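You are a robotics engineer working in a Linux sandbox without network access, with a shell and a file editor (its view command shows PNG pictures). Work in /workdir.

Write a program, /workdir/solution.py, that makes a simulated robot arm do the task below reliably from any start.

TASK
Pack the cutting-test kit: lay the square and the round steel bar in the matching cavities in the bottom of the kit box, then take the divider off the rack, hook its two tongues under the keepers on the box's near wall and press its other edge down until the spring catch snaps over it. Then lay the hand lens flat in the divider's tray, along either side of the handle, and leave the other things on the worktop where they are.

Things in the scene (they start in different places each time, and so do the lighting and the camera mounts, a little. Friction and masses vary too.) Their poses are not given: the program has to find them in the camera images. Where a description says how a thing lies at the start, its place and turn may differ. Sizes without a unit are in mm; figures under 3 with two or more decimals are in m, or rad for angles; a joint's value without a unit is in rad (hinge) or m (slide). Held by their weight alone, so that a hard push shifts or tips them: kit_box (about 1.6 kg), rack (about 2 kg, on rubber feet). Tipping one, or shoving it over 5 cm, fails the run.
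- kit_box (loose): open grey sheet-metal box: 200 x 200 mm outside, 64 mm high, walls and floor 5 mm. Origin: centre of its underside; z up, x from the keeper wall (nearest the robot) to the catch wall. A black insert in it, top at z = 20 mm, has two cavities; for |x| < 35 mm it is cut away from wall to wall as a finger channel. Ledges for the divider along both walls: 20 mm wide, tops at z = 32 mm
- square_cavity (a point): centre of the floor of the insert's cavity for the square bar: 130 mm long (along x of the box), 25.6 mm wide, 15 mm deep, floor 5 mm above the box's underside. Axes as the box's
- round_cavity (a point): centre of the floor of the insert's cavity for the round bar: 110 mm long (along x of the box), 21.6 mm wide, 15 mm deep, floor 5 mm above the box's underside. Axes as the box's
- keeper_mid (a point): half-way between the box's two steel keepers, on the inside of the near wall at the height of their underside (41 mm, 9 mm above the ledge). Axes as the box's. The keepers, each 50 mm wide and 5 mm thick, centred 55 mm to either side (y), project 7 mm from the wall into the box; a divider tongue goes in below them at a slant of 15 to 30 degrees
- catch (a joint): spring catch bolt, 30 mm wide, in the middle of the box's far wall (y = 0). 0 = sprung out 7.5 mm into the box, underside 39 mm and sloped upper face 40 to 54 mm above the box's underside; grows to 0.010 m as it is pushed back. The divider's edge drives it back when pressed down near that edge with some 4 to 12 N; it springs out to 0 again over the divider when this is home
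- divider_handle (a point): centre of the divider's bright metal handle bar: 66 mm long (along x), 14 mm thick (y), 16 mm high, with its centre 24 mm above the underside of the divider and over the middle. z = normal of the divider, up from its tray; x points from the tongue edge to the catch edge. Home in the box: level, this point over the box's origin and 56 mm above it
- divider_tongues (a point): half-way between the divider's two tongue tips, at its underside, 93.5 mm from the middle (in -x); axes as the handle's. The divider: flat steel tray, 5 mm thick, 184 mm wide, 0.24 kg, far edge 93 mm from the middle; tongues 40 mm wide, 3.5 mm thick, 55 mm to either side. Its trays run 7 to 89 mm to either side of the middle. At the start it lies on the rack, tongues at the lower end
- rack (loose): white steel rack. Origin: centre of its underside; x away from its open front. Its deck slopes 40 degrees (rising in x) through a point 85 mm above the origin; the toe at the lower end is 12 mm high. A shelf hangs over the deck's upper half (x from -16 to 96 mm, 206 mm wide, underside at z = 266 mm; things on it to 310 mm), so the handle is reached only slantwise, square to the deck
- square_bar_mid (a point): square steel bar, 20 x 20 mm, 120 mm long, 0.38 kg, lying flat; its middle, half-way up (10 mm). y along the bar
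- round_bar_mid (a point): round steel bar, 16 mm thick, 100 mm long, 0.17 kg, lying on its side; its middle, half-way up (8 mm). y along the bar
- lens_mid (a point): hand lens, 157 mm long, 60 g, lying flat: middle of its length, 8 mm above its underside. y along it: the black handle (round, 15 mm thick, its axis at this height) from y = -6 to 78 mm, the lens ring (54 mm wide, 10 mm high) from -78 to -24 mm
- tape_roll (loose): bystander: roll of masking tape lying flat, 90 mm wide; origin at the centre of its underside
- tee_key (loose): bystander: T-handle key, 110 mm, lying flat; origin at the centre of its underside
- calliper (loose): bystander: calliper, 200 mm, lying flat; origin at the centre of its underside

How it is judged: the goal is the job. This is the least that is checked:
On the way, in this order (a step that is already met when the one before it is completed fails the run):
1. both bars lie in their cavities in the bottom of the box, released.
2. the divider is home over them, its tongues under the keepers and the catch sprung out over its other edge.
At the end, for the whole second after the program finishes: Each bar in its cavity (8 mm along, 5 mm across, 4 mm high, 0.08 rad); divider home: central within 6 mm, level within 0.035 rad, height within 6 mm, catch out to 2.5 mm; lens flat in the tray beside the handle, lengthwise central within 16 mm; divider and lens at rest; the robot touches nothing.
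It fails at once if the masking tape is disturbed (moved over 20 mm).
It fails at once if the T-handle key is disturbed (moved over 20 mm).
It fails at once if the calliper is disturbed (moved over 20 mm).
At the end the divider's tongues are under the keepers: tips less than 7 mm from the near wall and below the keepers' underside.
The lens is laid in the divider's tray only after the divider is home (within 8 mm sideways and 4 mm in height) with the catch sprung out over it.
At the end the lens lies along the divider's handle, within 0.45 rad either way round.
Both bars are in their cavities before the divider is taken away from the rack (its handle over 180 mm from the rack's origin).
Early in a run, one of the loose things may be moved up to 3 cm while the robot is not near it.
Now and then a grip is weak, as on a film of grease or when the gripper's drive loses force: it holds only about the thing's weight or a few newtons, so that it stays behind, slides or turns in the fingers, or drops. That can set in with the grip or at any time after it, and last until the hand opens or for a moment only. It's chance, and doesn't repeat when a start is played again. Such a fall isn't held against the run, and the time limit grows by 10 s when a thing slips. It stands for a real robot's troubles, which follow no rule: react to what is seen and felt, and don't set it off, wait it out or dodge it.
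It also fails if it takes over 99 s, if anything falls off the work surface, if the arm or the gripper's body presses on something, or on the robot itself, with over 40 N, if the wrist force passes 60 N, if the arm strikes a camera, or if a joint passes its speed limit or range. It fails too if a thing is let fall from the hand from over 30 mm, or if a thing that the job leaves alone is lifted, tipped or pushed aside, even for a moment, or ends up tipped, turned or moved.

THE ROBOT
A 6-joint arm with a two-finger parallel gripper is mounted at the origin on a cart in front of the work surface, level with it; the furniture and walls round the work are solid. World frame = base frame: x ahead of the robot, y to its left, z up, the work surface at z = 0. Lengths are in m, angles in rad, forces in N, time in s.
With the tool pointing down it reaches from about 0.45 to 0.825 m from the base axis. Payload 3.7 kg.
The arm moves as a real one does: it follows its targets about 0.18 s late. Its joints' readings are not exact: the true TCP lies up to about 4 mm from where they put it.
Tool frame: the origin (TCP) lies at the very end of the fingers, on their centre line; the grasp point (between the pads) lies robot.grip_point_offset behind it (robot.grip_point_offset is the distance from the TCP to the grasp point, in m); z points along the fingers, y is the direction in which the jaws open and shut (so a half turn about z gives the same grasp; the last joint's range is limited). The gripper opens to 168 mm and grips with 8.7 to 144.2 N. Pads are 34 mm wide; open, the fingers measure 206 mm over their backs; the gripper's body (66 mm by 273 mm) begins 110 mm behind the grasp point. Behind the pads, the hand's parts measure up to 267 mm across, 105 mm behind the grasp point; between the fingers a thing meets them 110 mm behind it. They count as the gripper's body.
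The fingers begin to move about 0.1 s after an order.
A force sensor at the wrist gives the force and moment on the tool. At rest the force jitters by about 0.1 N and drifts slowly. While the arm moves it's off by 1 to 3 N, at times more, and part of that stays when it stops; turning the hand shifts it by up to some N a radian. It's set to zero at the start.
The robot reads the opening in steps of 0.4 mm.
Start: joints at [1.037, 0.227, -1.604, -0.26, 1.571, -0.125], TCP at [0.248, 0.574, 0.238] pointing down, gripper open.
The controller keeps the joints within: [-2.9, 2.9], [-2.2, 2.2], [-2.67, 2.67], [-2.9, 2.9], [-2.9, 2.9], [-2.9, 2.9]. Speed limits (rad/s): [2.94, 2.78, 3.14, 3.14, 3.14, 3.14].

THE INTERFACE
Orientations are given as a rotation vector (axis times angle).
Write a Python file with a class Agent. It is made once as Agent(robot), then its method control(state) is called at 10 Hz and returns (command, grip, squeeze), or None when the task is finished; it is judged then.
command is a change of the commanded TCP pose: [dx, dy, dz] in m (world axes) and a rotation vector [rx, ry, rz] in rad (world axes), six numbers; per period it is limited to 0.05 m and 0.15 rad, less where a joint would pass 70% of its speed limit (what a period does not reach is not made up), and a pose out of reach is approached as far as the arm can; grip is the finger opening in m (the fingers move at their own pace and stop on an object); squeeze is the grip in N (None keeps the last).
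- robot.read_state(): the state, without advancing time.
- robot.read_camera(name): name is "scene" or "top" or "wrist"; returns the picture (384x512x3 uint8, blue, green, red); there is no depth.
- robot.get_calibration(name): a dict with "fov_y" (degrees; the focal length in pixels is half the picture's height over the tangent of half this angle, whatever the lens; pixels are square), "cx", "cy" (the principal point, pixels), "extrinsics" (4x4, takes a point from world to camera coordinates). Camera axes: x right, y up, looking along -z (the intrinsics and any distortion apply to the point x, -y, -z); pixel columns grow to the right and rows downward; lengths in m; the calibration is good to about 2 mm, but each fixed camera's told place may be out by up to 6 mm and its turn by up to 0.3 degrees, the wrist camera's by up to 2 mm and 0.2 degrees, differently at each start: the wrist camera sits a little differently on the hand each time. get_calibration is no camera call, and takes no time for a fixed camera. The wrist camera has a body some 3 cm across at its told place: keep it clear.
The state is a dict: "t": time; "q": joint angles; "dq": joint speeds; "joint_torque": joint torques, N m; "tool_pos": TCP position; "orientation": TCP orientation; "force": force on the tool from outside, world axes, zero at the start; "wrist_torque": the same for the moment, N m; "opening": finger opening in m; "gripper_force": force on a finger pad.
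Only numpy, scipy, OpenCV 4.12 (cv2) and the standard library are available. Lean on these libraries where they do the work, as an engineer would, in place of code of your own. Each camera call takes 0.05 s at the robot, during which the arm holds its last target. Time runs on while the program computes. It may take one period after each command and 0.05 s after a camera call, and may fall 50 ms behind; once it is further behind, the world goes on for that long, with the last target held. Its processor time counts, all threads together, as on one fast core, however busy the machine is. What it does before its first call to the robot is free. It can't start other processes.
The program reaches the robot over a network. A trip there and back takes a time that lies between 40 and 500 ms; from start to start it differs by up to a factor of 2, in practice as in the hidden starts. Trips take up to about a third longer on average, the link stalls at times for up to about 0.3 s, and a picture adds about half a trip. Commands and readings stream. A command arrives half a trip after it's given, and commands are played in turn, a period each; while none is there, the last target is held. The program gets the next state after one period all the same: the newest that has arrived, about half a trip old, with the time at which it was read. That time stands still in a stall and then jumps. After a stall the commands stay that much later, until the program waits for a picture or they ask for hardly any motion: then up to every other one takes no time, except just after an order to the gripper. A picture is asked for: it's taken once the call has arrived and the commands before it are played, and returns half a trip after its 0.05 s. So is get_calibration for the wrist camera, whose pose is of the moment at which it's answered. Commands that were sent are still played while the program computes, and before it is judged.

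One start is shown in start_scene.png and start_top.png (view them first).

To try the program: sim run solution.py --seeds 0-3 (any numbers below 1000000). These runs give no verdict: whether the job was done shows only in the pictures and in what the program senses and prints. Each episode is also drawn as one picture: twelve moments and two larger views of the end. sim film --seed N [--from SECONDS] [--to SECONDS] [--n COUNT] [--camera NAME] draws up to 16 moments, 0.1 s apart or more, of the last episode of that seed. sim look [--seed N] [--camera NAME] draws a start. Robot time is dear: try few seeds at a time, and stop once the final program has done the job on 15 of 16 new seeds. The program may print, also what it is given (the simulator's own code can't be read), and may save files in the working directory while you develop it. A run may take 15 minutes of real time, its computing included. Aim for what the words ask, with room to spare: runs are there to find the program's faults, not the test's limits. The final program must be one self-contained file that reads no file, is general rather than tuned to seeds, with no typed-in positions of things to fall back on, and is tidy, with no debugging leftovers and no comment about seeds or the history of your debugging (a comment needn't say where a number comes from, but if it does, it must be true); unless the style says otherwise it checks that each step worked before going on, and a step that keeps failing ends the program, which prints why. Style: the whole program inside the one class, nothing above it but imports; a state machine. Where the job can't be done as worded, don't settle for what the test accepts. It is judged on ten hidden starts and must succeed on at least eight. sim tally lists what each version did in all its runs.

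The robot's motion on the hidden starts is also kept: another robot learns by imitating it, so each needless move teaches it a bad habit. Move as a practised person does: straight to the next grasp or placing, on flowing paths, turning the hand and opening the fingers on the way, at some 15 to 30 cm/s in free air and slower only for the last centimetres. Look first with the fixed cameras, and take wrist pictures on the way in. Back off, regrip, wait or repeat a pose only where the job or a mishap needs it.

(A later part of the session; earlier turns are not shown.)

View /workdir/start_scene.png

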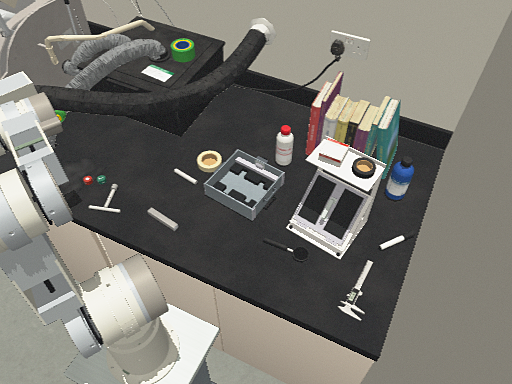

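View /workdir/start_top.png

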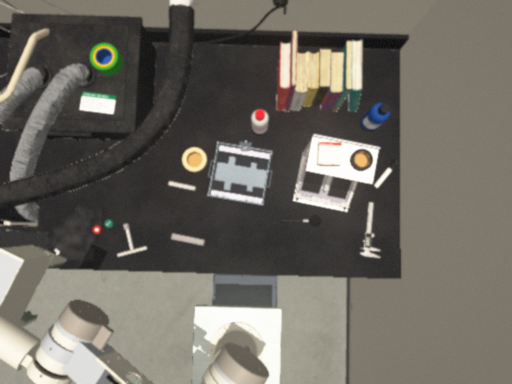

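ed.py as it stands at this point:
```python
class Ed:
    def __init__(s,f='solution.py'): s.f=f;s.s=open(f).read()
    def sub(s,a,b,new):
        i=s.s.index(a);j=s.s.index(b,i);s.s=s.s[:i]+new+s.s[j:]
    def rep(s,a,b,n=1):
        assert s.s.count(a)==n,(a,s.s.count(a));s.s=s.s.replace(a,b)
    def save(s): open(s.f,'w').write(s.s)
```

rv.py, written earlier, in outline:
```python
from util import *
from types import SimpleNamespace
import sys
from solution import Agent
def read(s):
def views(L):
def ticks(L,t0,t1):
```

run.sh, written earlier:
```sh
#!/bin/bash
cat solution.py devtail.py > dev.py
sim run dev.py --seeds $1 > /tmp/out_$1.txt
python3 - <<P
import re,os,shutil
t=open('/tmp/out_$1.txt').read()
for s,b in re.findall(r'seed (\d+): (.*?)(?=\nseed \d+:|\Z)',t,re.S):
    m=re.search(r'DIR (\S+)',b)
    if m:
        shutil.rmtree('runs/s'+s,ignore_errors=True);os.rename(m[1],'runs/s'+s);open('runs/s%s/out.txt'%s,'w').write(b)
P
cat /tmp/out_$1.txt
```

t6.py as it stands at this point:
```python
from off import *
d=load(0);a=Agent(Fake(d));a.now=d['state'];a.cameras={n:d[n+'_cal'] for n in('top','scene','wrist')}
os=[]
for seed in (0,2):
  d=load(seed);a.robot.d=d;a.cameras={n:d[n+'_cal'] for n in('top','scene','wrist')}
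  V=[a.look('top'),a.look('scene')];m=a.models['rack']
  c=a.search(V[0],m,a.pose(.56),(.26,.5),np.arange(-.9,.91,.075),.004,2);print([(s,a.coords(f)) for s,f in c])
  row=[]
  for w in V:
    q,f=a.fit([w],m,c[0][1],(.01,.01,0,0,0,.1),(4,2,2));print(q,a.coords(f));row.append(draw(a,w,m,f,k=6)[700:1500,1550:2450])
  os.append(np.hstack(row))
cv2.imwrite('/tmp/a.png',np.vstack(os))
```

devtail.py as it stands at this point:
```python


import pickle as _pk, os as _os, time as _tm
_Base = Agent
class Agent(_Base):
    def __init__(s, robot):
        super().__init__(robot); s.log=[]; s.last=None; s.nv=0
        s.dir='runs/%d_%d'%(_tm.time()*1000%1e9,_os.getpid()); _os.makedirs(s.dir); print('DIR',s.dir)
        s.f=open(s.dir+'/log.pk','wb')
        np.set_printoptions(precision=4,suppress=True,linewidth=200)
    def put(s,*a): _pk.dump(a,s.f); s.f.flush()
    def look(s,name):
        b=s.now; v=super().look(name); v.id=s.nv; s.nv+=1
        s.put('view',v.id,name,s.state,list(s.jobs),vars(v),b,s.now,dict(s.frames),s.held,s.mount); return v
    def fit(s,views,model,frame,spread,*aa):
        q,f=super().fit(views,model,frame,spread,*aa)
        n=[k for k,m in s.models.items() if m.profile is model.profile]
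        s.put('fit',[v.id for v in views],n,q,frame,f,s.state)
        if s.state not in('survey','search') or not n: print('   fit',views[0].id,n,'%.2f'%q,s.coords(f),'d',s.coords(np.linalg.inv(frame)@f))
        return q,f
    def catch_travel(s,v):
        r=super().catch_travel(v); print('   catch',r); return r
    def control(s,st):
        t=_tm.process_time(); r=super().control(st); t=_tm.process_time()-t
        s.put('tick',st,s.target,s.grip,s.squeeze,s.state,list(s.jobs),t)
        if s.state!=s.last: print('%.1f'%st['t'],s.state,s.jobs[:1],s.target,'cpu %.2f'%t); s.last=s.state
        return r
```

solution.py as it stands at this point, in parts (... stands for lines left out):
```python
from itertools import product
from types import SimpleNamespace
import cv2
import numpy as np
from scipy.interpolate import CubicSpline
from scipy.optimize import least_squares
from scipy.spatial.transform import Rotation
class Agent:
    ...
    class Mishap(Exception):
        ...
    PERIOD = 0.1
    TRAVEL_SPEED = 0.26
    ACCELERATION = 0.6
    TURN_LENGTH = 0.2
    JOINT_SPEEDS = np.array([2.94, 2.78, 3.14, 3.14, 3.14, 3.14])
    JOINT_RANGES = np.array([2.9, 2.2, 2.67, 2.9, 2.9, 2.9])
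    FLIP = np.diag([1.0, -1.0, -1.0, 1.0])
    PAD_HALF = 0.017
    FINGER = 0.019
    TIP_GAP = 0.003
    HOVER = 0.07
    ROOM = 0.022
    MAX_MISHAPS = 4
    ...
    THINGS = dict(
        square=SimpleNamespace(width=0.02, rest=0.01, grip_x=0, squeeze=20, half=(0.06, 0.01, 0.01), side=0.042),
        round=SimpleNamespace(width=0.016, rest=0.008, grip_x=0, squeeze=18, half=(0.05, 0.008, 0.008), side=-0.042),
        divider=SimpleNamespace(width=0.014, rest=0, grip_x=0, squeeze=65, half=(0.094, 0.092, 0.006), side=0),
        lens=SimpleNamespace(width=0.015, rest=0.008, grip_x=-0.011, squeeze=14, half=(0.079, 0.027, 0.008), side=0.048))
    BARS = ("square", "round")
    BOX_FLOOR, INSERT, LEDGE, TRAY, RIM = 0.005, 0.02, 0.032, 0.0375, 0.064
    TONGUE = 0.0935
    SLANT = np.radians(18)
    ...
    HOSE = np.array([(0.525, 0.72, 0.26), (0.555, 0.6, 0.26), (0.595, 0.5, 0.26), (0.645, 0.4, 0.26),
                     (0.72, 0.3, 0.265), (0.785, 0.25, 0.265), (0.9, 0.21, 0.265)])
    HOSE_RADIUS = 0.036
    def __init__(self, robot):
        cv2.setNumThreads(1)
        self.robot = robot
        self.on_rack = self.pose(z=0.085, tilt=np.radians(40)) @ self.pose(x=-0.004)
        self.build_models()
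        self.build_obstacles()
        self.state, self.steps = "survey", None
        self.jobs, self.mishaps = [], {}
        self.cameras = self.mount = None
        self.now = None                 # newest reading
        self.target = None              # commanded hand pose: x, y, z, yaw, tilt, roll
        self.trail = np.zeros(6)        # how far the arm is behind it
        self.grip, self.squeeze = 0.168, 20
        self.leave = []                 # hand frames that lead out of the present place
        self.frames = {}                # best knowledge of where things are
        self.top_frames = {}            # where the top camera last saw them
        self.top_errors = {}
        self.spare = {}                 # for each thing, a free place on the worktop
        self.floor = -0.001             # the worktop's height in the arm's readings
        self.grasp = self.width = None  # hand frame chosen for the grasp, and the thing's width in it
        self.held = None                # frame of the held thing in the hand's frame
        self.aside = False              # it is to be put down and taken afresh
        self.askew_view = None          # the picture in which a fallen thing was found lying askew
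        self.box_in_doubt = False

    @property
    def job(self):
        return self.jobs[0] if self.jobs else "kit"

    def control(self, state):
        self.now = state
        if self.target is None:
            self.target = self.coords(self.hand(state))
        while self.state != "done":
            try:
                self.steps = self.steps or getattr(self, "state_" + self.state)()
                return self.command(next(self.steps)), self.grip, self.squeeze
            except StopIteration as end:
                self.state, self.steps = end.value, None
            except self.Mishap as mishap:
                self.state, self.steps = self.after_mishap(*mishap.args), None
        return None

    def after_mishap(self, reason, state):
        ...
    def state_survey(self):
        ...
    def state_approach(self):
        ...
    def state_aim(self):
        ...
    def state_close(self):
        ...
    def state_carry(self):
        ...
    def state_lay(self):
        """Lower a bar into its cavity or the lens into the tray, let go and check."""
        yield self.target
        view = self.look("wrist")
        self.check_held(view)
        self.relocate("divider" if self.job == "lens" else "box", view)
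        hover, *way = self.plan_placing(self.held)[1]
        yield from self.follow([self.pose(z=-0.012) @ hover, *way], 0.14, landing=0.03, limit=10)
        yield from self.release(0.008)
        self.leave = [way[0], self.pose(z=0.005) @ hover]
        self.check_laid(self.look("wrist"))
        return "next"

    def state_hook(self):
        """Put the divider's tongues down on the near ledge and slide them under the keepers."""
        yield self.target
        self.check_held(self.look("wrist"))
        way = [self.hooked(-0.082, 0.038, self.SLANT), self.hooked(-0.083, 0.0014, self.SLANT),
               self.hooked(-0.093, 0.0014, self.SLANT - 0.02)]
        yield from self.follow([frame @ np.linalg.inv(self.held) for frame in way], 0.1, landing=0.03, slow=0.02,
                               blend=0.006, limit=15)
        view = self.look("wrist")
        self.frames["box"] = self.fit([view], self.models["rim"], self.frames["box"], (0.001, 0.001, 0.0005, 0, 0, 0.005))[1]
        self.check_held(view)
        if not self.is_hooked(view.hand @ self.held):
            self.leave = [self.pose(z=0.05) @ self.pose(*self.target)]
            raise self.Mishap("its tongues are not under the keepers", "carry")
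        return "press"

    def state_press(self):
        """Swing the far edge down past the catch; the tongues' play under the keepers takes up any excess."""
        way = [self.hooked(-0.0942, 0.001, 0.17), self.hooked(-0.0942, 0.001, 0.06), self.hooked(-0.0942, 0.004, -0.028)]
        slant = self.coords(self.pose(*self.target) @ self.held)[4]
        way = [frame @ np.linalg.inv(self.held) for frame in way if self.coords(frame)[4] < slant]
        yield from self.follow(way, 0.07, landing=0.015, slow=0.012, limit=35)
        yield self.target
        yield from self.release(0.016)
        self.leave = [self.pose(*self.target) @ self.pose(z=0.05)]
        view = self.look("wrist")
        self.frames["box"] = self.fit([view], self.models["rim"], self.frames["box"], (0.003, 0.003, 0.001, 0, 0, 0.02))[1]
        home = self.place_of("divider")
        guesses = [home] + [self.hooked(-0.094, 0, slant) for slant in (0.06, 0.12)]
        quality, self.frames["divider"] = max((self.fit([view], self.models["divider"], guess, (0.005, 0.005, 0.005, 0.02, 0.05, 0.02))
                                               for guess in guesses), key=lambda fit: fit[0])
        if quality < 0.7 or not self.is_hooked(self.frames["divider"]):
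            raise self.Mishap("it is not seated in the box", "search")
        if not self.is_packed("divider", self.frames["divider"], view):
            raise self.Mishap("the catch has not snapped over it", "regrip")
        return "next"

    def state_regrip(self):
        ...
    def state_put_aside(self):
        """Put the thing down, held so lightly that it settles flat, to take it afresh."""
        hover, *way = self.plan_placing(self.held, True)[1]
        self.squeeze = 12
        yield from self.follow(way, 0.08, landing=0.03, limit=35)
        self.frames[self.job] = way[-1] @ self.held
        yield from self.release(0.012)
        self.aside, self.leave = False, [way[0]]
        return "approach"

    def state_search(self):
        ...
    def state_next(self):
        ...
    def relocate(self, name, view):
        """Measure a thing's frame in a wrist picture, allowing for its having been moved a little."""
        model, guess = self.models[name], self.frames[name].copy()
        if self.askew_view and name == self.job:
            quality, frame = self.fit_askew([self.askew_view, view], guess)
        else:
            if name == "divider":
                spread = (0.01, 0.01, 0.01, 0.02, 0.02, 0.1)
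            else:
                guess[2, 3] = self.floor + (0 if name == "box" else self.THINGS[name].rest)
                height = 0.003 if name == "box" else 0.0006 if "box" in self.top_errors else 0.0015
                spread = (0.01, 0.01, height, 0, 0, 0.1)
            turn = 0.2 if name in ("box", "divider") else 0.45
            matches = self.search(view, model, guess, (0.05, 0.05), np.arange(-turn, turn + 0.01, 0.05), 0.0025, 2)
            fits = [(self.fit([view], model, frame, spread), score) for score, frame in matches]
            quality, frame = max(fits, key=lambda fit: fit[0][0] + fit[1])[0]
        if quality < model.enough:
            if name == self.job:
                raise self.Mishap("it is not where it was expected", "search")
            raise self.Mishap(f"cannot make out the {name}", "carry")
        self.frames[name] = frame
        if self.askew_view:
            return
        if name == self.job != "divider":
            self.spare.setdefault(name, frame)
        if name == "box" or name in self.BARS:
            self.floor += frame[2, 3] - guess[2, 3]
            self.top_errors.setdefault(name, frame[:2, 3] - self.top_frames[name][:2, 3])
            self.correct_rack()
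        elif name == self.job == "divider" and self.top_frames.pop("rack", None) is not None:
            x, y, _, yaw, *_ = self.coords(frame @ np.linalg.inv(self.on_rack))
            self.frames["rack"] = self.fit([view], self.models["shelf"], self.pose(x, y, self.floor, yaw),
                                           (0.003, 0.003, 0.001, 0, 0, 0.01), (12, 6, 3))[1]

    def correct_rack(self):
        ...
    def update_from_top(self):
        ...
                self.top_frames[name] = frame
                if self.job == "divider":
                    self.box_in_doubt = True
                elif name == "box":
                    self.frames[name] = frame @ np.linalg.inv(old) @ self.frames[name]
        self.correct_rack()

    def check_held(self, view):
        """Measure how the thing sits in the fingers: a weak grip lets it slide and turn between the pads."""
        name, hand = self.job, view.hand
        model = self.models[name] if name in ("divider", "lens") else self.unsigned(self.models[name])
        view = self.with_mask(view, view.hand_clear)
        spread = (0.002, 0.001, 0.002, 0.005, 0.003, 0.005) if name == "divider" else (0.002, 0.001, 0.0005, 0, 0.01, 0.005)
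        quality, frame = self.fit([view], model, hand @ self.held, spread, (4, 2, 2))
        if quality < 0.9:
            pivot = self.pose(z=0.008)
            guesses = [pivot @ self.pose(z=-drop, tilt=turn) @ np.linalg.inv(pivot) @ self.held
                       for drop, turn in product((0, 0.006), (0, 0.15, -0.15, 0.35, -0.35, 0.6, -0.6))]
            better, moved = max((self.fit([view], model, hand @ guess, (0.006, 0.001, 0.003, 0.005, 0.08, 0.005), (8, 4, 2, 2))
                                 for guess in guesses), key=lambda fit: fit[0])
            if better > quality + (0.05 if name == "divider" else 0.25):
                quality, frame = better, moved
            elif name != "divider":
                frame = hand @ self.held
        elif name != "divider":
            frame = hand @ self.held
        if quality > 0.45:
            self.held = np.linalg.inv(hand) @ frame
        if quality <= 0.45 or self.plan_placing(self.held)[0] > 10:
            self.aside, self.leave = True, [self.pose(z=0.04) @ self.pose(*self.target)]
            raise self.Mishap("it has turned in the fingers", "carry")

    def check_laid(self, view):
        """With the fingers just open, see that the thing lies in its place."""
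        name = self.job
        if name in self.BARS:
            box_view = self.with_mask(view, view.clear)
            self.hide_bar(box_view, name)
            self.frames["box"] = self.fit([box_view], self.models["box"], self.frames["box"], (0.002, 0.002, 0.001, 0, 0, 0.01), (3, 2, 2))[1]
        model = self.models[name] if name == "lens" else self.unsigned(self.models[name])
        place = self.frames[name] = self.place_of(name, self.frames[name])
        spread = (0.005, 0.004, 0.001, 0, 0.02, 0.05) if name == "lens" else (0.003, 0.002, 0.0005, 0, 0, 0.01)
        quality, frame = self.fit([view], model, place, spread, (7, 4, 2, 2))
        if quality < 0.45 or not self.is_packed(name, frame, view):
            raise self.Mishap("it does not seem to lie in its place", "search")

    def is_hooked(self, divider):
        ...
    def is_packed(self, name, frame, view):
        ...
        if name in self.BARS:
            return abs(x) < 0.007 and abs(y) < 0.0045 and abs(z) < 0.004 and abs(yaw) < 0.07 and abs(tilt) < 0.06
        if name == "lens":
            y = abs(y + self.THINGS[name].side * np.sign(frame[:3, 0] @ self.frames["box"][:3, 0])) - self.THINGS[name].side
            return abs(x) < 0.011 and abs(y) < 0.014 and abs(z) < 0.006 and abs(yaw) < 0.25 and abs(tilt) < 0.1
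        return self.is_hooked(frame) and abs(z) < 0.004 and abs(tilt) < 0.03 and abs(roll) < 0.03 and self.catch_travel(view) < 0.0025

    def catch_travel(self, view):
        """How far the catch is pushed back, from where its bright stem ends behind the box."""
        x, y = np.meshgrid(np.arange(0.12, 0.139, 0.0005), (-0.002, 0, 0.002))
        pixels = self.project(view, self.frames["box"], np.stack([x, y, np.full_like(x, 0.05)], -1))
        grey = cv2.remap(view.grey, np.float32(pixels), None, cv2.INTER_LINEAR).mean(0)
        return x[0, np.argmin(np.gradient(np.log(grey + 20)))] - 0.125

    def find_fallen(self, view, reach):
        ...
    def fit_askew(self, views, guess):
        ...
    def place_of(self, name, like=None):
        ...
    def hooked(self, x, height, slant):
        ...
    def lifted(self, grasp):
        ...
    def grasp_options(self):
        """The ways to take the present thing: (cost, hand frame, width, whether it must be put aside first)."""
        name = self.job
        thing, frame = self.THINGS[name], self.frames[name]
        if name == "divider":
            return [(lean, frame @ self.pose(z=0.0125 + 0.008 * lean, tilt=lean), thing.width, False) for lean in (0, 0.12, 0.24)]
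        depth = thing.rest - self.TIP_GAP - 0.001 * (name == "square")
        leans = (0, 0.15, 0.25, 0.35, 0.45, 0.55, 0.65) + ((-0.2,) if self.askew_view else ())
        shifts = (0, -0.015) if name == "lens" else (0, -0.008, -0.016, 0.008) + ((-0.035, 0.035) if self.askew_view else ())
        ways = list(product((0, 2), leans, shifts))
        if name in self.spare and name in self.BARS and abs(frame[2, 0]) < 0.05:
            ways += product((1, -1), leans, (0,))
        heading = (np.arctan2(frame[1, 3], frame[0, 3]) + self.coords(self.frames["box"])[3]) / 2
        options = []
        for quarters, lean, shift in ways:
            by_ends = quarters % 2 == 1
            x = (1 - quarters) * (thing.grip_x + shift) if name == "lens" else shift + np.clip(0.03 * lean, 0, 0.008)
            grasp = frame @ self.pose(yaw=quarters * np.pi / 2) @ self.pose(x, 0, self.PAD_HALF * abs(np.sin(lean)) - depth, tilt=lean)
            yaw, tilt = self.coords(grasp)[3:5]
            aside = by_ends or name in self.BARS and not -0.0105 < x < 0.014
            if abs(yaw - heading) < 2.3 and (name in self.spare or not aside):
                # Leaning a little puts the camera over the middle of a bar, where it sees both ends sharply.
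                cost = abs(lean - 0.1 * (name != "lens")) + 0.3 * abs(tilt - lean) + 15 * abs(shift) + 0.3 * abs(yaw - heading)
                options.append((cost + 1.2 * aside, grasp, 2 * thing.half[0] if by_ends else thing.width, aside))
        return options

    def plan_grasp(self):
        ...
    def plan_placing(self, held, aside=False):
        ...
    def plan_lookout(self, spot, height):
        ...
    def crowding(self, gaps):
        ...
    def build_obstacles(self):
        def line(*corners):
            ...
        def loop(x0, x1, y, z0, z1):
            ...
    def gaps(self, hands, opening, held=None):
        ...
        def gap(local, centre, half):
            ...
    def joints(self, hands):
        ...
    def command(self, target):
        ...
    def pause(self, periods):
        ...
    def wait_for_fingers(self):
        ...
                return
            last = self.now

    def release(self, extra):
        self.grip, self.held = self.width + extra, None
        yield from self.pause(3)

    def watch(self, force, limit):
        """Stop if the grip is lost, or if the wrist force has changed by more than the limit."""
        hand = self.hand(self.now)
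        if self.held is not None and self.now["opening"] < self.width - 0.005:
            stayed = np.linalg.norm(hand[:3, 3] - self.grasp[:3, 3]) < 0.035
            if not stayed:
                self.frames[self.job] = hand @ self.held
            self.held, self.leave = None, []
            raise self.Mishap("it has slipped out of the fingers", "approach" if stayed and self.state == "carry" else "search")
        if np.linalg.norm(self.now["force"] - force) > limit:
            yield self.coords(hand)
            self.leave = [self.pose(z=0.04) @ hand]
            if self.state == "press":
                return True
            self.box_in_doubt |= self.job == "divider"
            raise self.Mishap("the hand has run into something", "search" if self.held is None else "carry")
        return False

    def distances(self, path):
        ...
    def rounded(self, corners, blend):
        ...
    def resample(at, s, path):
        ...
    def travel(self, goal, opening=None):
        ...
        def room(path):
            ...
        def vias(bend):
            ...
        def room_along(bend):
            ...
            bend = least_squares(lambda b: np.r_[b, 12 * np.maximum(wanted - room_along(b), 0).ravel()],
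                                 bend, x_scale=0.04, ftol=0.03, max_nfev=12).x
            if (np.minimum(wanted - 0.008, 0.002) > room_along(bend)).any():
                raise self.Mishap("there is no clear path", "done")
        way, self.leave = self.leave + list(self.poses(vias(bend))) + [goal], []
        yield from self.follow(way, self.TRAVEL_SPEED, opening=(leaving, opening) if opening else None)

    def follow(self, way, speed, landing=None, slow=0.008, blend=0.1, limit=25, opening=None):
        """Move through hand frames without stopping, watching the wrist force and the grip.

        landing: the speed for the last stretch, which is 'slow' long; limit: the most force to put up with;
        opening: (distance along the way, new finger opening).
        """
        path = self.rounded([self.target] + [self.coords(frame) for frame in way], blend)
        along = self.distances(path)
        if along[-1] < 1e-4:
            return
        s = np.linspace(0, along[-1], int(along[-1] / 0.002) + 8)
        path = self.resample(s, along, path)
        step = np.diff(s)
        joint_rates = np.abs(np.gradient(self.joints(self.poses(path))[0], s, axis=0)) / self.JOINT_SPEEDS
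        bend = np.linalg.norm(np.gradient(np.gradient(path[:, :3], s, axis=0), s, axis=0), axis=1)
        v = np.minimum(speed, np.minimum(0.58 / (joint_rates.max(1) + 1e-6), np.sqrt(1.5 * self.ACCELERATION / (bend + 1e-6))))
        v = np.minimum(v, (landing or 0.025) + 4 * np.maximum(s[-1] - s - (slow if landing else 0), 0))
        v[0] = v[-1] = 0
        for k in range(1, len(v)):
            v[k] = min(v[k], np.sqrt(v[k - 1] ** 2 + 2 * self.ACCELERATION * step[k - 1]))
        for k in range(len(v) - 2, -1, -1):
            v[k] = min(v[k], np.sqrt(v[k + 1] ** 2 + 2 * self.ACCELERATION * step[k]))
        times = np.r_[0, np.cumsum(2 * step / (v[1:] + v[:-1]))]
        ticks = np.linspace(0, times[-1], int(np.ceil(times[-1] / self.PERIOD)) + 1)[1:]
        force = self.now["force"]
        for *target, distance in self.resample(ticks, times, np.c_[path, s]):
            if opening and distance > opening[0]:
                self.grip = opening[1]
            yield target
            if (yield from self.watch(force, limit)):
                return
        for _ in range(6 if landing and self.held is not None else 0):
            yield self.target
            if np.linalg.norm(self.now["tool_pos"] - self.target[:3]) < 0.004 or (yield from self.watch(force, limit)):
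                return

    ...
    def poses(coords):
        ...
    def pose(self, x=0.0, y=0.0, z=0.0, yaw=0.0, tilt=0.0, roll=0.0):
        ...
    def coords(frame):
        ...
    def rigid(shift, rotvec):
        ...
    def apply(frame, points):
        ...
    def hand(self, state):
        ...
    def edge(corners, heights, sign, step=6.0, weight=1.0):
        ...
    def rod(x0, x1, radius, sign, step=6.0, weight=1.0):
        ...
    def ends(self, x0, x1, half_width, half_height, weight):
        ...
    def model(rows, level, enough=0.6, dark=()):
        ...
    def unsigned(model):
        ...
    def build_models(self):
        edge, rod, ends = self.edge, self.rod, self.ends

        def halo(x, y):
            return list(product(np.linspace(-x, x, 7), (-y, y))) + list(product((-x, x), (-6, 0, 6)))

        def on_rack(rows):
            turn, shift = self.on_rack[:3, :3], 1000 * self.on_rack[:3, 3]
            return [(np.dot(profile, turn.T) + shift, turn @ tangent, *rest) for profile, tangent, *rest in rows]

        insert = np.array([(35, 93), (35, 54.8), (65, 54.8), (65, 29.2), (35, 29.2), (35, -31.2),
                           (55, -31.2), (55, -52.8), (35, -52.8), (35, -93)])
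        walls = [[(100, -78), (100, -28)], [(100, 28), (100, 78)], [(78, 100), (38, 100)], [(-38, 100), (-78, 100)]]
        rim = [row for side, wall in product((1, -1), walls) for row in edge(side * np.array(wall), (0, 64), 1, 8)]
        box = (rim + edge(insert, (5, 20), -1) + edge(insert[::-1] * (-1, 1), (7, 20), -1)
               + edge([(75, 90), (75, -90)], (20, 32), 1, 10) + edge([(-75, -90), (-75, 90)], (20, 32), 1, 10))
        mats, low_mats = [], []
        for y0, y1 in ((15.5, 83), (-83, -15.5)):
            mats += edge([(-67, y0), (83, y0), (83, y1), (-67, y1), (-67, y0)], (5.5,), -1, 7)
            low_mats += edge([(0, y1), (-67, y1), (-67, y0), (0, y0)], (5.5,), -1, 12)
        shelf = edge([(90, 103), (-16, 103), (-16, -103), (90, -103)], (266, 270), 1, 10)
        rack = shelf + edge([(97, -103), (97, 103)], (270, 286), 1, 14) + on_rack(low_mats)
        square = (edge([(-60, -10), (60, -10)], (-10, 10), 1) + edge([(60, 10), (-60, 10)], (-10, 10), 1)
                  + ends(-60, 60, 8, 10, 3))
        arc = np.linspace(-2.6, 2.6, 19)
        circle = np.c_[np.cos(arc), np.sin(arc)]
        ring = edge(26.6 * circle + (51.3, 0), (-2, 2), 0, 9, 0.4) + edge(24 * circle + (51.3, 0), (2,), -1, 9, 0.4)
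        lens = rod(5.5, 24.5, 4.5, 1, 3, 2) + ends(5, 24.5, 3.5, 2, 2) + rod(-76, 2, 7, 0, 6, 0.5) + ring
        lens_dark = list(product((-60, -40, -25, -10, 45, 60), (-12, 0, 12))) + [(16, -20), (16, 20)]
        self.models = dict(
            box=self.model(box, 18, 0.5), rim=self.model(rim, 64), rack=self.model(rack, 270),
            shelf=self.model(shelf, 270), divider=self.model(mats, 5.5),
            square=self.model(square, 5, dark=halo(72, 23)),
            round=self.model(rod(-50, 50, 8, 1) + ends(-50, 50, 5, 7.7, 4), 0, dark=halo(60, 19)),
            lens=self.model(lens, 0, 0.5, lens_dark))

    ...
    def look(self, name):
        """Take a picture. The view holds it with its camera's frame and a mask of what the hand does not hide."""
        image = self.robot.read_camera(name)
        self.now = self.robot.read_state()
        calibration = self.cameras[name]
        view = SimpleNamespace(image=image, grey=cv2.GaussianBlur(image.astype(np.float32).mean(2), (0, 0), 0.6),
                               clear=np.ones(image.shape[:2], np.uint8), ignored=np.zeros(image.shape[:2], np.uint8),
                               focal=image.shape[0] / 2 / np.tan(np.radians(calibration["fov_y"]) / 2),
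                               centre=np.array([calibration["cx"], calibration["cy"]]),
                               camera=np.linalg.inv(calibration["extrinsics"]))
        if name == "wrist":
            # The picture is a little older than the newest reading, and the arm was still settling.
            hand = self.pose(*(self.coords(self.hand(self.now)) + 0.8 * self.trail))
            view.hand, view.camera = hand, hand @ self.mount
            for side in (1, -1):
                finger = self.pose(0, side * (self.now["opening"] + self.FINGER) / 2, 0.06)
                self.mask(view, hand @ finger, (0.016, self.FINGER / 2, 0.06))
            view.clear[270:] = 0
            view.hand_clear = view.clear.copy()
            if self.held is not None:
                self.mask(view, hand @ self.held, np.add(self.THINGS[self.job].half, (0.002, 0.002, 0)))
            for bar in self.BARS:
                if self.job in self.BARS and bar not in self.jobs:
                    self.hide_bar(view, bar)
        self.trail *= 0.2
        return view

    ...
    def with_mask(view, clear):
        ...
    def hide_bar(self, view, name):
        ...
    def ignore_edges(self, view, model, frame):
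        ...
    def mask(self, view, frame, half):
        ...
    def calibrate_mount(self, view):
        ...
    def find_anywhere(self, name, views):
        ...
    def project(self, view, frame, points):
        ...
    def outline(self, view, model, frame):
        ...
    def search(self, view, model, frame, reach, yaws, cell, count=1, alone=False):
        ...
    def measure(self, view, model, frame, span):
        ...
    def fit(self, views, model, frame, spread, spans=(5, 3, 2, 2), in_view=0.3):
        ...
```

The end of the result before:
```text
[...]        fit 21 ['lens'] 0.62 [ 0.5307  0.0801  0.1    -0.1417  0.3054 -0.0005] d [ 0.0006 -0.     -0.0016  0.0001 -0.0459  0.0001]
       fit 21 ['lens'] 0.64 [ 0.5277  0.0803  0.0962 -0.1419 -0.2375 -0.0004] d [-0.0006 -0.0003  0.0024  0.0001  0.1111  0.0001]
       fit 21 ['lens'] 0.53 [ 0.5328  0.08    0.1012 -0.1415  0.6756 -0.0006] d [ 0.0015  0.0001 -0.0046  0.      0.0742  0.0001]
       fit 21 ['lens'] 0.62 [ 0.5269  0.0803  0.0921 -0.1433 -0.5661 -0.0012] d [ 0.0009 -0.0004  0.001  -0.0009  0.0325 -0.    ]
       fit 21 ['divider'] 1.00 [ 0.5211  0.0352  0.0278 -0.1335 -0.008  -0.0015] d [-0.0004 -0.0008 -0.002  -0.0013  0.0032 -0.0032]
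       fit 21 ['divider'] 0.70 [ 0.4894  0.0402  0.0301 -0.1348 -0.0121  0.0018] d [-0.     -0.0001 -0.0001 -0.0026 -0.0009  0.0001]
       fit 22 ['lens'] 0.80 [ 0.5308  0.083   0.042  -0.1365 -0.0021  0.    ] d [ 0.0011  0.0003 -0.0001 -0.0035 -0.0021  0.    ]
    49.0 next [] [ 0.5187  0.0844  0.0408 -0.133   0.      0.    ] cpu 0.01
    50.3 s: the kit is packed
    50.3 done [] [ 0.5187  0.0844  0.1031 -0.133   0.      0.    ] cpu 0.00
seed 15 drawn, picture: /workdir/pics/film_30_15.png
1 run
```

```bash
cd /workdir; python3 rv.py 15 14.3 15.4; python3 - <<'E'
from ed import Ed
e=Ed()
e.rep('''        heading = (np.arctan2(frame[1, 3], frame[0, 3]) + self.coords(self.frames["box"])[3]) / 2
''','''        headings = np.array([self.target[3], self.coords(self.frames["box"])[3]])
''')
e.rep("abs(yaw - heading) < 2.3 and","abs(yaw) < 2.5 and")
e.rep("+ 15 * abs(shift) + 0.3 * abs(yaw - heading)\n","+ 15 * abs(shift)\n                cost += 0.15 * np.abs(yaw - headings).sum()\n")
e.sub("    def check_held","    def check_laid",'''    def check_held(self, view):
        """Measure how the thing sits in the fingers: a weak grip lets it slide and turn between the pads."""
        name, model = self.job, self.models[self.job]
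        view = self.with_mask(view, view.hand_clear)
        if name in self.BARS:
            # Only a slide along the bar shows in the picture; the cavity's floor levels a bar that has turned.
            quality, frame = self.fit([view], self.unsigned(model), view.hand @ self.held, (0.002, 0.001, 0.0005, 0, 0.01, 0.005), (4, 2, 2))
            guesses = [self.pose(x) @ self.held for x in (-0.016, -0.008, 0.008, 0.016)] if quality < 0.6 else []
            spread = (0.004, 0.001, 0.002, 0, 0.01, 0.005)
        else:
            quality, frame = self.fit([view], model, view.hand @ self.held, (0.002, 0.001, 0.002, 0.005, 0.003, 0.005), (4, 2, 2))
            pivot = self.pose(z=0.008)
            guesses = [pivot @ self.pose(z=-drop, tilt=turn) @ np.linalg.solve(pivot, self.held)
                       for drop, turn in product((0, 0.006), (0, 0.15, -0.15, 0.35, -0.35, 0.6, -0.6))
                       if quality < (0.93 if name == "divider" else 0.65)]
            spread = (0.006, 0.001, 0.003, 0.005, 0.08, 0.005)
        better, moved = max((self.fit([view], model, view.hand @ guess, spread, (8, 4, 2, 2)) for guess in guesses),
                            key=lambda fit: fit[0], default=(0, None))
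        if better > max(quality + (0.04 if name == "divider" else 0.15), 0.5):
            quality, self.held = better, np.linalg.solve(view.hand, moved)
        elif name == "divider" and quality > 0.5:
            self.held = np.linalg.solve(view.hand, frame)
        if quality < 0.35 or self.plan_placing(self.held)[0] > 10:
            self.aside, self.leave = True, [self.pose(z=0.04) @ self.pose(*self.target)]
            raise self.Mishap("it has turned in the fingers", "carry")

''')
e.rep('''        self.frames["box"] = self.fit([view], self.models["rim"], self.frames["box"], (0.001, 0.001, 0.0005, 0, 0, 0.005))[1]
''','')
e.rep("landing=0.03, limit=10)","landing=0.03, limit=10, settle=0.011)")
e.rep("slow=0.012, limit=35)","slow=0.012, limit=35, settle=np.inf)")
e.rep("0.08, landing=0.03, limit=35)","0.08, landing=0.03, limit=25, settle=0.025)")
e.rep("limit=25, opening=None):","limit=25, settle=0.0, opening=None):")
e.rep("limit: the most force to put up with;\n","limit: the most force to put up with;\n        settle: this near the end, more force means that the load is down and ends the move;\n")
e.rep("self.watch(force, limit)","self.watch(force, limit, way[-1], settle)",2)
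e.rep("def watch(self, force, limit):","def watch(self, force, limit, goal, settle):")
e.rep('''            if self.state == "press":
''','''            if np.linalg.norm(hand[:3, 3] - goal[:3, 3]) < settle:
''')
e.rep('"""Stop if the grip is lost, or if the wrist force has changed by more than the limit."""','"""Stop if the grip is lost or the wrist force changes by more than the limit; True if the move is over."""')
e.rep("+ 0.8 * self.trail))","+ np.repeat([0.55, 0.8], 3) * self.trail))")
e.save()
E
cat > summ.sh <<'E'
grep -E "^seed|peaks| s: |Error|Trace|File|catch" /tmp/out_$1.txt | grep -v drawn | sed 's/(forces smoothed.*limit)//'
E
./run.sh 4-9 >/dev/null; bash summ.sh 4-9
```

```text
14.35 close [0.6028 0.2678 0.0102 0.5176 0.2518] cmd [0.6033 0.268  0.0057 0.25  ] o110.0/0 g0.0 F [ 0.7 -0.1  0.6] [-0.3   0.59 -0.  ]
14.45 close [0.6031 0.268  0.0078 0.5176 0.2512] cmd [0.6033 0.268  0.0057 0.25  ] o110.0/0 g0.0 F [0.4 0.4 0.7] [-0.3   0.6  -0.02]
14.75 close [0.6035 0.2681 0.0065 0.5175 0.2513] cmd [0.6033 0.268  0.0057 0.25  ] o99.9/0 g18.0 F [-0.  -0.4  0. ] [-0.33  0.67  0.  ]
14.85 carry [0.6035 0.2681 0.0065 0.5176 0.2514] cmd [0.6029 0.2677 0.0084 0.25  ] o99.9/0 g18.0 F [-0.1 -0.3  0.3] [-0.3  0.7  0. ]
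14.95 carry [0.6036 0.2681 0.0065 0.5176 0.2516] cmd [0.6015 0.267  0.0164 0.25  ] o99.9/0 g5.2 F [-0.4 -0.3  0.9] [-0.29  0.67  0.01]
15.05 carry [0.6036 0.2681 0.0065 0.5176 0.2516] cmd [0.5993 0.2657 0.0297 0.25  ] o99.9/0 g5.0 F [-0.3 -0.5 -0.3] [-0.3  0.7  0. ]
15.15 carry [0.6031 0.268  0.0077 0.5175 0.2505] cmd [0.5929 0.2652 0.0453 0.25  ] o99.9/0 g5.0 F [ 1.  -0.3 -1. ] [-0.36  0.54 -0.01]
15.25 carry [0.6013 0.2675 0.0127 0.5173 0.2481] cmd [0.5809 0.2671 0.0553 0.25  ] o99.5/0 g4.9 F [ 0.5 -0.4 -1.3] [-0.37  0.59 -0.02]
15.34 approach [0.5994 0.2669 0.0228 0.5173 0.2487] cmd [0.5819 0.2661 0.0578 0.25  ] o77.4/130 g0.0 F [ 1.2 -0.2  0.3] [-0.34  0.55 -0.03]
seed 4: ran (45.19 s, 0.33 s of it while the program computed)
  peaks : {'wrist_N': 14.5, 'joint_speed': 0.29}
       catch -0.0005000000000000004
    35.3 s: lens: it has slipped out of the fingers
    43.8 s: the kit is packed
seed 5: ran (41.98 s, 0.3 s of it while the program computed)
  peaks : {'wrist_N': 10.72, 'joint_speed': 0.39}
       catch -0.0005000000000000004
    40.6 s: the kit is packed
seed 6: ran (42.71 s, 0.49 s of it while the program computed)
  peaks : {'wrist_N': 9.29, 'joint_speed': 0.33}
       catch -0.0005000000000000004
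    41.2 s: the kit is packed
seed 7: ran (42.89 s, 0.42 s of it while the program computed)
  peaks : {'wrist_N': 6.97, 'joint_speed': 0.37}
       catch -0.0005000000000000004
    41.5 s: the kit is packed
seed 8: ran (43.79 s, 0.43 s of it while the program computed)
  peaks : {'wrist_N': 16.33, 'joint_speed': 0.35}
       catch -0.0005000000000000004
    42.3 s: the kit is packed
seed 9: ran (42.16 s, 0.51 s of it while the program computed)
  peaks : {'wrist_N': 6.85, 'joint_speed': 0.32}
       catch -0.0010000000000000009
    40.8 s: the kit is packed
```

```bash
cd /workdir; cat > ends.py <<'E'
from rv import *
a=Agent(None);rows=[]
for s in sys.argv[1:]:
    L=read(s);V=views(L);W=[w for w in V.values() if w.name=='wrist']
    pick=[]
    for c in (lambda w:w.at=='lay' and len(w.jobs)==3,lambda w:w.at=='press',lambda w:w.at=='lay' and len(w.jobs)==1):
        k=[w for w in W if c(w)]
        o=(255*(k[-1].image[30:290,60:460]/255.)**.7).astype(np.uint8) if k else np.zeros((260,400,3),np.uint8)
        cv2.putText(o,s,(5,15),0,.6,(0,255,255));pick.append(o)
    rows.append(np.hstack(pick))
    F=[e for e in L if e[0]=='fit' and e[2]]
    best={}
    for e in F:
        k=(e[1][0],e[2][0])
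        if e[6] in('aim','lay','press') and (k not in best or e[3]>best[k][3]+.1): best[k]=e
    B=[(k,e) for k,e in best.items() if k[1] in('box','rim')];ref=B[-1][1][5]
    print(s,'floor %.1f'%(ref[2,3]*1000),' '.join(str((a.coords(np.linalg.solve(ref,e[5]))[:4]*1000).round(1)) for k,e in B[:-1]),
      '| z',[(k[1][:3],round(float(e[5][2,3]-ref[2,3]-a.THINGS[k[1]].rest)*1000,1)) for k,e in best.items() if e[6]=='aim' and k[1] in ('square','round')],
      '| div',[(a.coords(np.linalg.solve(ref,e[5]))*1000).round(1) for k,e in best.items() if k[1]=='divider' and e[6]=='press'][-1:])
rows+=[rows[0]*0]*(len(rows)%2);h=len(rows)//2
cv2.imwrite('/tmp/a.png',np.hstack([np.vstack(rows[:h]),np.vstack(rows[h:])]))
E
python3 ends.py 4 5 6 7 8 9; for s in 4 5 6 7 8 9; do grep -A1 -B0 -E "fit (6|10) " runs/s$s/out.txt | grep -E "square|round" | grep fit| cut -c1-140; done
```

View /tmp/a.png

```text
4 floor -3.6 [-0.1 -0.3  1.3  0.6] [ 0.9 -0.1  0.4 -1.3] [-0.  -0.2  1.3  3.6] [ 0.1 -0.  -0.2  1.2] | z [('squ', 2.7), ('rou', 1.7)] | div [array([  0.3,   0.2,  33.2,   1. , -12. ,   2.2])]
5 floor -3.6 [-0.5 -0.1  1.3 -1. ] [ 0.   0.1  0.1 -0.9] [-0.1  0.1 -0.4 -2.7] [ 0.6 -0.3  0.2 -0.3] | z [('rou', 4.0), ('squ', 1.6)] | div [array([  0.5,  -0.3,  33.3,   2.1, -10.4,   3.4])]
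6 floor -3.8 [-0.8  0.5  2.9  3.1] [-0.1  0.6  2.4  0.7] [ 0.7 -0.1  1.3  4.3] [ 0.5 -0.6 -0.6  1. ] | z [('rou', 4.0), ('squ', 2.9)] | div [array([ 1.3, -0.2, 33.6,  0.1, -9.7,  3.2])]
7 floor -2.4 [-0.2 -0.3 -0.1  3.4] [ 0.6 -0.4 -0.2  1.1] [-0.6 -0.  -0.5  2.1] [ 0.4 -0.1  0.3  0.2] | z [('squ', 1.5), ('rou', 0.2)] | div [array([ -0. ,   0.1,  32.7,   0.8, -12.5,   1.2])]
8 floor -3.4 [-0.1 -0.7 -0.1  0.6] [ 0.4 -0.3 -0.3 -0.1] [-0.5  0.1 -0.2  2.1] [0.2 0.2 0.  1.2] | z [('squ', 3.8), ('rou', 0.2)] | div [array([  0.2,   0.4,  33.3,   2.8, -10.8,   0.9])]
9 floor -2.8 [ 1.3 -0.5  1.2  2.5] [ 0.9  0.4 -1.4 -1.9] [ 0.4 -0.  -0.4  2.3] [ 1.1 -0.1  0.4  1.8] | z [('rou', 2.4), ('squ', 1.3)] | div [array([ 0.7,  0.2, 32.6,  1.5, -7.8,  5.4])]
       fit 6 ['square'] 0.54 [ 0.6619  0.0568  0.0118 -0.1274  0.      0.    ] d [ 0.0032 -0.0011  0.     -0.0044  0.      0.    ]
       fit 10 ['round'] 0.71 [ 0.6504 -0.026   0.0092  3.0242  0.      0.    ] d [-0.0026  0.0008 -0.      0.0032  0.      0.    ]
       fit 6 ['round'] 0.67 [ 0.6392 -0.0337  0.0095 -0.064   0.      0.    ] d [ 0.0046  0.0009 -0.     -0.0021  0.      0.    ]
       fit 10 ['square'] 0.89 [0.6444 0.0492 0.0116 3.0816 0.     0.    ] d [-0.0041 -0.0004 -0.      0.0014  0.      0.    ]
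       fit 6 ['round'] 0.62 [ 0.5783 -0.0478  0.0116  3.1091  0.      0.    ] d [-0.003   0.0016  0.      0.0014  0.      0.    ]
       fit 10 ['square'] 0.61 [0.5802 0.0358 0.0107 3.1028 0.     0.    ] d [-0.0015  0.0007  0.     -0.0051  0.      0.    ]
       fit 6 ['square'] 0.67 [ 0.5782  0.083   0.0123 -0.0792  0.      0.    ] d [ 0.0038  0.0002 -0.     -0.0019  0.      0.    ]
       fit 10 ['round'] 0.68 [ 0.5712 -0.      0.0109  3.068   0.      0.    ] d [-0.0035 -0.0006  0.      0.0045  0.      0.    ]
       fit 6 ['square'] 0.89 [0.6202 0.0869 0.0113 0.0894 0.     0.    ] d [ 0.0044 -0.0005 -0.     -0.0004  0.      0.    ]
       fit 10 ['round'] 0.68 [0.6274 0.0049 0.0097 0.0943 0.     0.    ] d [0.0043 0.0006 0.     0.0031 0.     0.    ]
       fit 6 ['round'] 0.89 [ 0.6275 -0.0531  0.0088  0.0841  0.      0.    ] d [ 0.0009  0.0003 -0.     -0.0012  0.      0.    ]
       fit 10 ['square'] 0.63 [ 0.6219  0.0296  0.0126 -3.0515  0.      0.    ] d [-0.0023  0.0005  0.      0.001   0.      0.    ]
```

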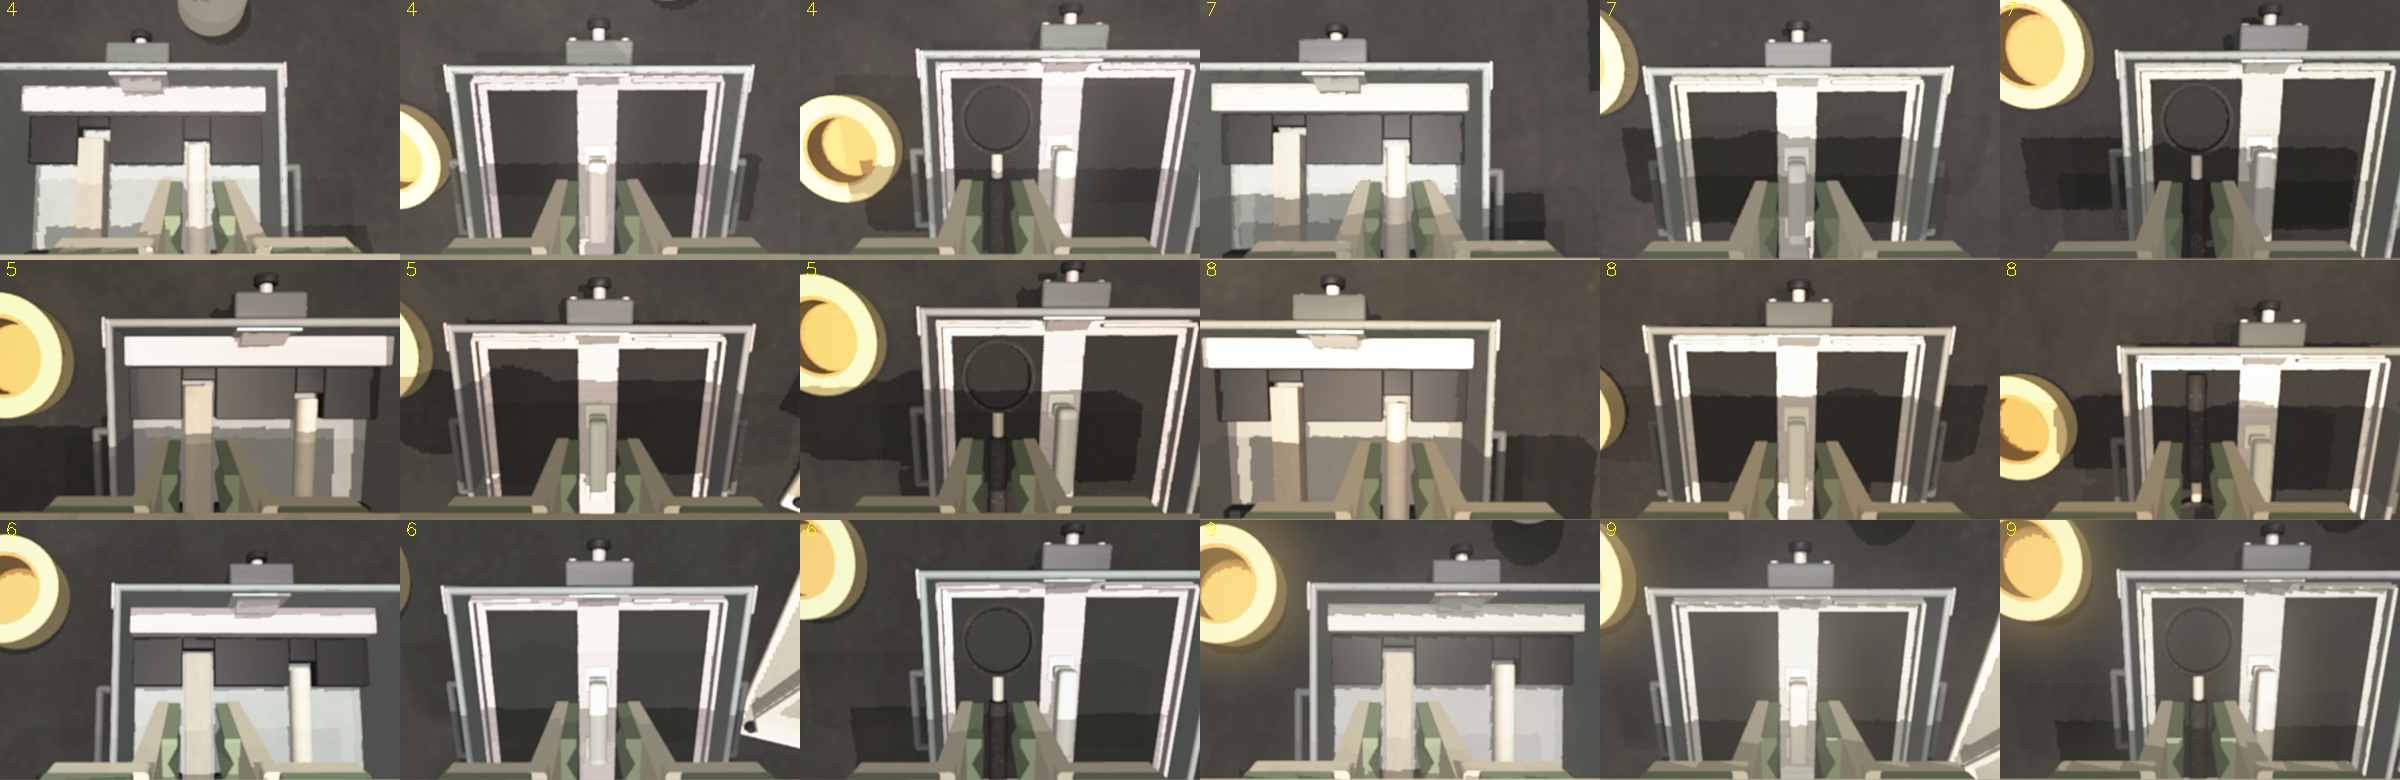

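```bash
cd /workdir; python3 - <<'E'
from ed import Ed
e=Ed()
e.rep("cost += 0.15 * np.abs(yaw - headings).sum()\n",'cost += 0.15 * np.abs(yaw - headings).sum() + 0.4 * (name == "lens" and quarters != 0)\n')
e.rep("walls = [[(100, -78), (100, -28)], [(100, 28), (100, 78)], [(78, 100), (38, 100)], [(-38, 100), (-78, 100)]]","walls = [[(99.6, -78), (99.6, -28)], [(99.6, 28), (99.6, 78)], [(78, 99.6), (38, 99.6)], [(-38, 99.6), (-78, 99.6)]]")
e.rep('''        self.floor = -0.001             # the worktop's height in the arm's readings
''','''        self.floors = []                # measures of the worktop's height in the arm's readings
''')
e.rep('''    def control(self, state):''','''    @property
    def floor(self):
        return np.mean(self.floors) if self.floors else -0.001

    def control(self, state):''')
e.rep("            self.floor += frame[2, 3] - guess[2, 3]\n","            self.floors.append(self.floor + frame[2, 3] - guess[2, 3])\n")
e.rep('height = 0.003 if name == "box" else 0.0006 if "box" in self.top_errors else 0.0015','height = 0.003 if name == "box" else 0.0006 if self.floors else 0.0012')
e.rep('''- 0.001 * (name == "square")''','''- 0.001 * (name != "round")''')
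e.save()
E
cat > faulttail.py <<'E'

_Dev = Agent
class Agent(_Dev):
    def __init__(s,robot):
        super().__init__(robot); s.faults=dict(FAULTS)
    def state_carry(s):
        f=s.faults.pop(s.job,None)
        if f is None or s.aside: return (yield from super().state_carry())
        grip=np.linalg.inv(s.held)
        if grip[0,0]<0: grip=s.pose(yaw=np.pi)@grip
        at=s.frames['box']@s.pose(*f)@grip
        up=at.copy();up[2,3]=max(at[2,3]+.03,.11)
        yield from s.travel(up)
        yield from s.follow([at],.1,landing=.04)
        s.frames[s.job]=s.pose(.015,-.02)@at@s.held
        s.held=None;s.grip=s.width+.025
        yield from s.pause(6)
        print('   TRUE approx',s.coords(s.frames['box']@s.pose(*f)))
        raise s.Mishap('injected drop','search')
E
cat > frun.sh <<'E'
#!/bin/bash
# frun.sh seed 'faults'
(cat solution.py devtail.py; echo "FAULTS=$2"; cat faulttail.py) > fdev$1.py
sim run fdev$1.py --seeds $1 > /tmp/out_$1.txt; rm fdev$1.py
d=$(grep -o 'runs/[0-9_]*' /tmp/out_$1.txt | head -1); rm -rf runs/s$1; mv $d runs/s$1; cp /tmp/out_$1.txt runs/s$1/out.txt
grep -E "^seed|peaks| s: |Error|Trace|File|TRUE|FOUND" /tmp/out_$1.txt | grep -v drawn | sed 's/(forces smoothed.*limit)//'
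E
chmod +x frun.sh
python3 - <<'E'
from ed import Ed
e=Ed('devtail.py')
e.rep("    def catch_travel","    def find_fallen(s,v,r):\n        f=super().find_fallen(v,r); s.put('found',v.id,s.job,f); print('   FOUND',v.id,None if f is None else s.coords(f)); return f\n    def catch_travel")
e.rep("if s.state not in('survey','search') or not n:","if s.state not in('survey','search') and not s.askew_view:")
e.save()
E
./frun.sh 10 "dict(square=(.005,.02,.042,.5),round=(0.01,-.035,.04,.15),divider=(.003,0,.06),lens=(0,.09,.08,-.5))" &
./frun.sh 11 "dict(square=(0,.1,.078,.7),round=(-.02,.14,.025,.7),divider=(0,-.04,.07,-.1),lens=(0,-.03,.085,-.3))" > /tmp/f2 & wait; cat /tmp/f2
```

```text
seed 10: ran (70.39 s, 0.99 s of it while the program computed)
  peaks : {'wrist_N': 28.88, 'joint_speed': 0.51}
       TRUE approx [0.6741 0.0586 0.042  0.3923 0.     0.    ]
    9.8 s: square: injected drop
       FOUND 5 [ 0.6654  0.0564  0.0147 -2.7531 -0.1624  0.    ]
       TRUE approx [ 0.6694 -0.0005  0.0378  0.0483  0.      0.    ]
    27.6 s: round: injected drop
       FOUND 12 [ 0.6563 -0.0043  0.0266 -0.037   0.      0.    ]
       TRUE approx [ 0.6655  0.0352  0.0583 -0.1016  0.      0.    ]
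    44.1 s: divider: injected drop
       FOUND 19 [ 0.6675  0.0359  0.0449 -0.1012  0.172   0.0061]
    64.0 s: lens: the hand has run into something
    64.6 s: lens: the hand has run into something
    69.0 s: the kit is packed
seed 11: ran (24.57 s, 0.71 s of it while the program computed)
  peaks : {'wrist_N': 6.77, 'joint_speed': 0.27}
       TRUE approx [0.615  0.0761 0.078  0.558  0.     0.    ]
    9.2 s: square: injected drop
       FOUND 5 [ 0.6289  0.1213  0.0718 -1.8904  0.8823  0.    ]
    15.0 s: square: the fingers did not close on it
    16.3 s: square: it is not where it was expected
       FOUND 9 [ 0.6199  0.1268  0.0501 -2.0687  0.7853  0.    ]
    22.0 s: square: the fingers did not close on it
    23.2 s: giving up on the square: it is not where it was expected
```

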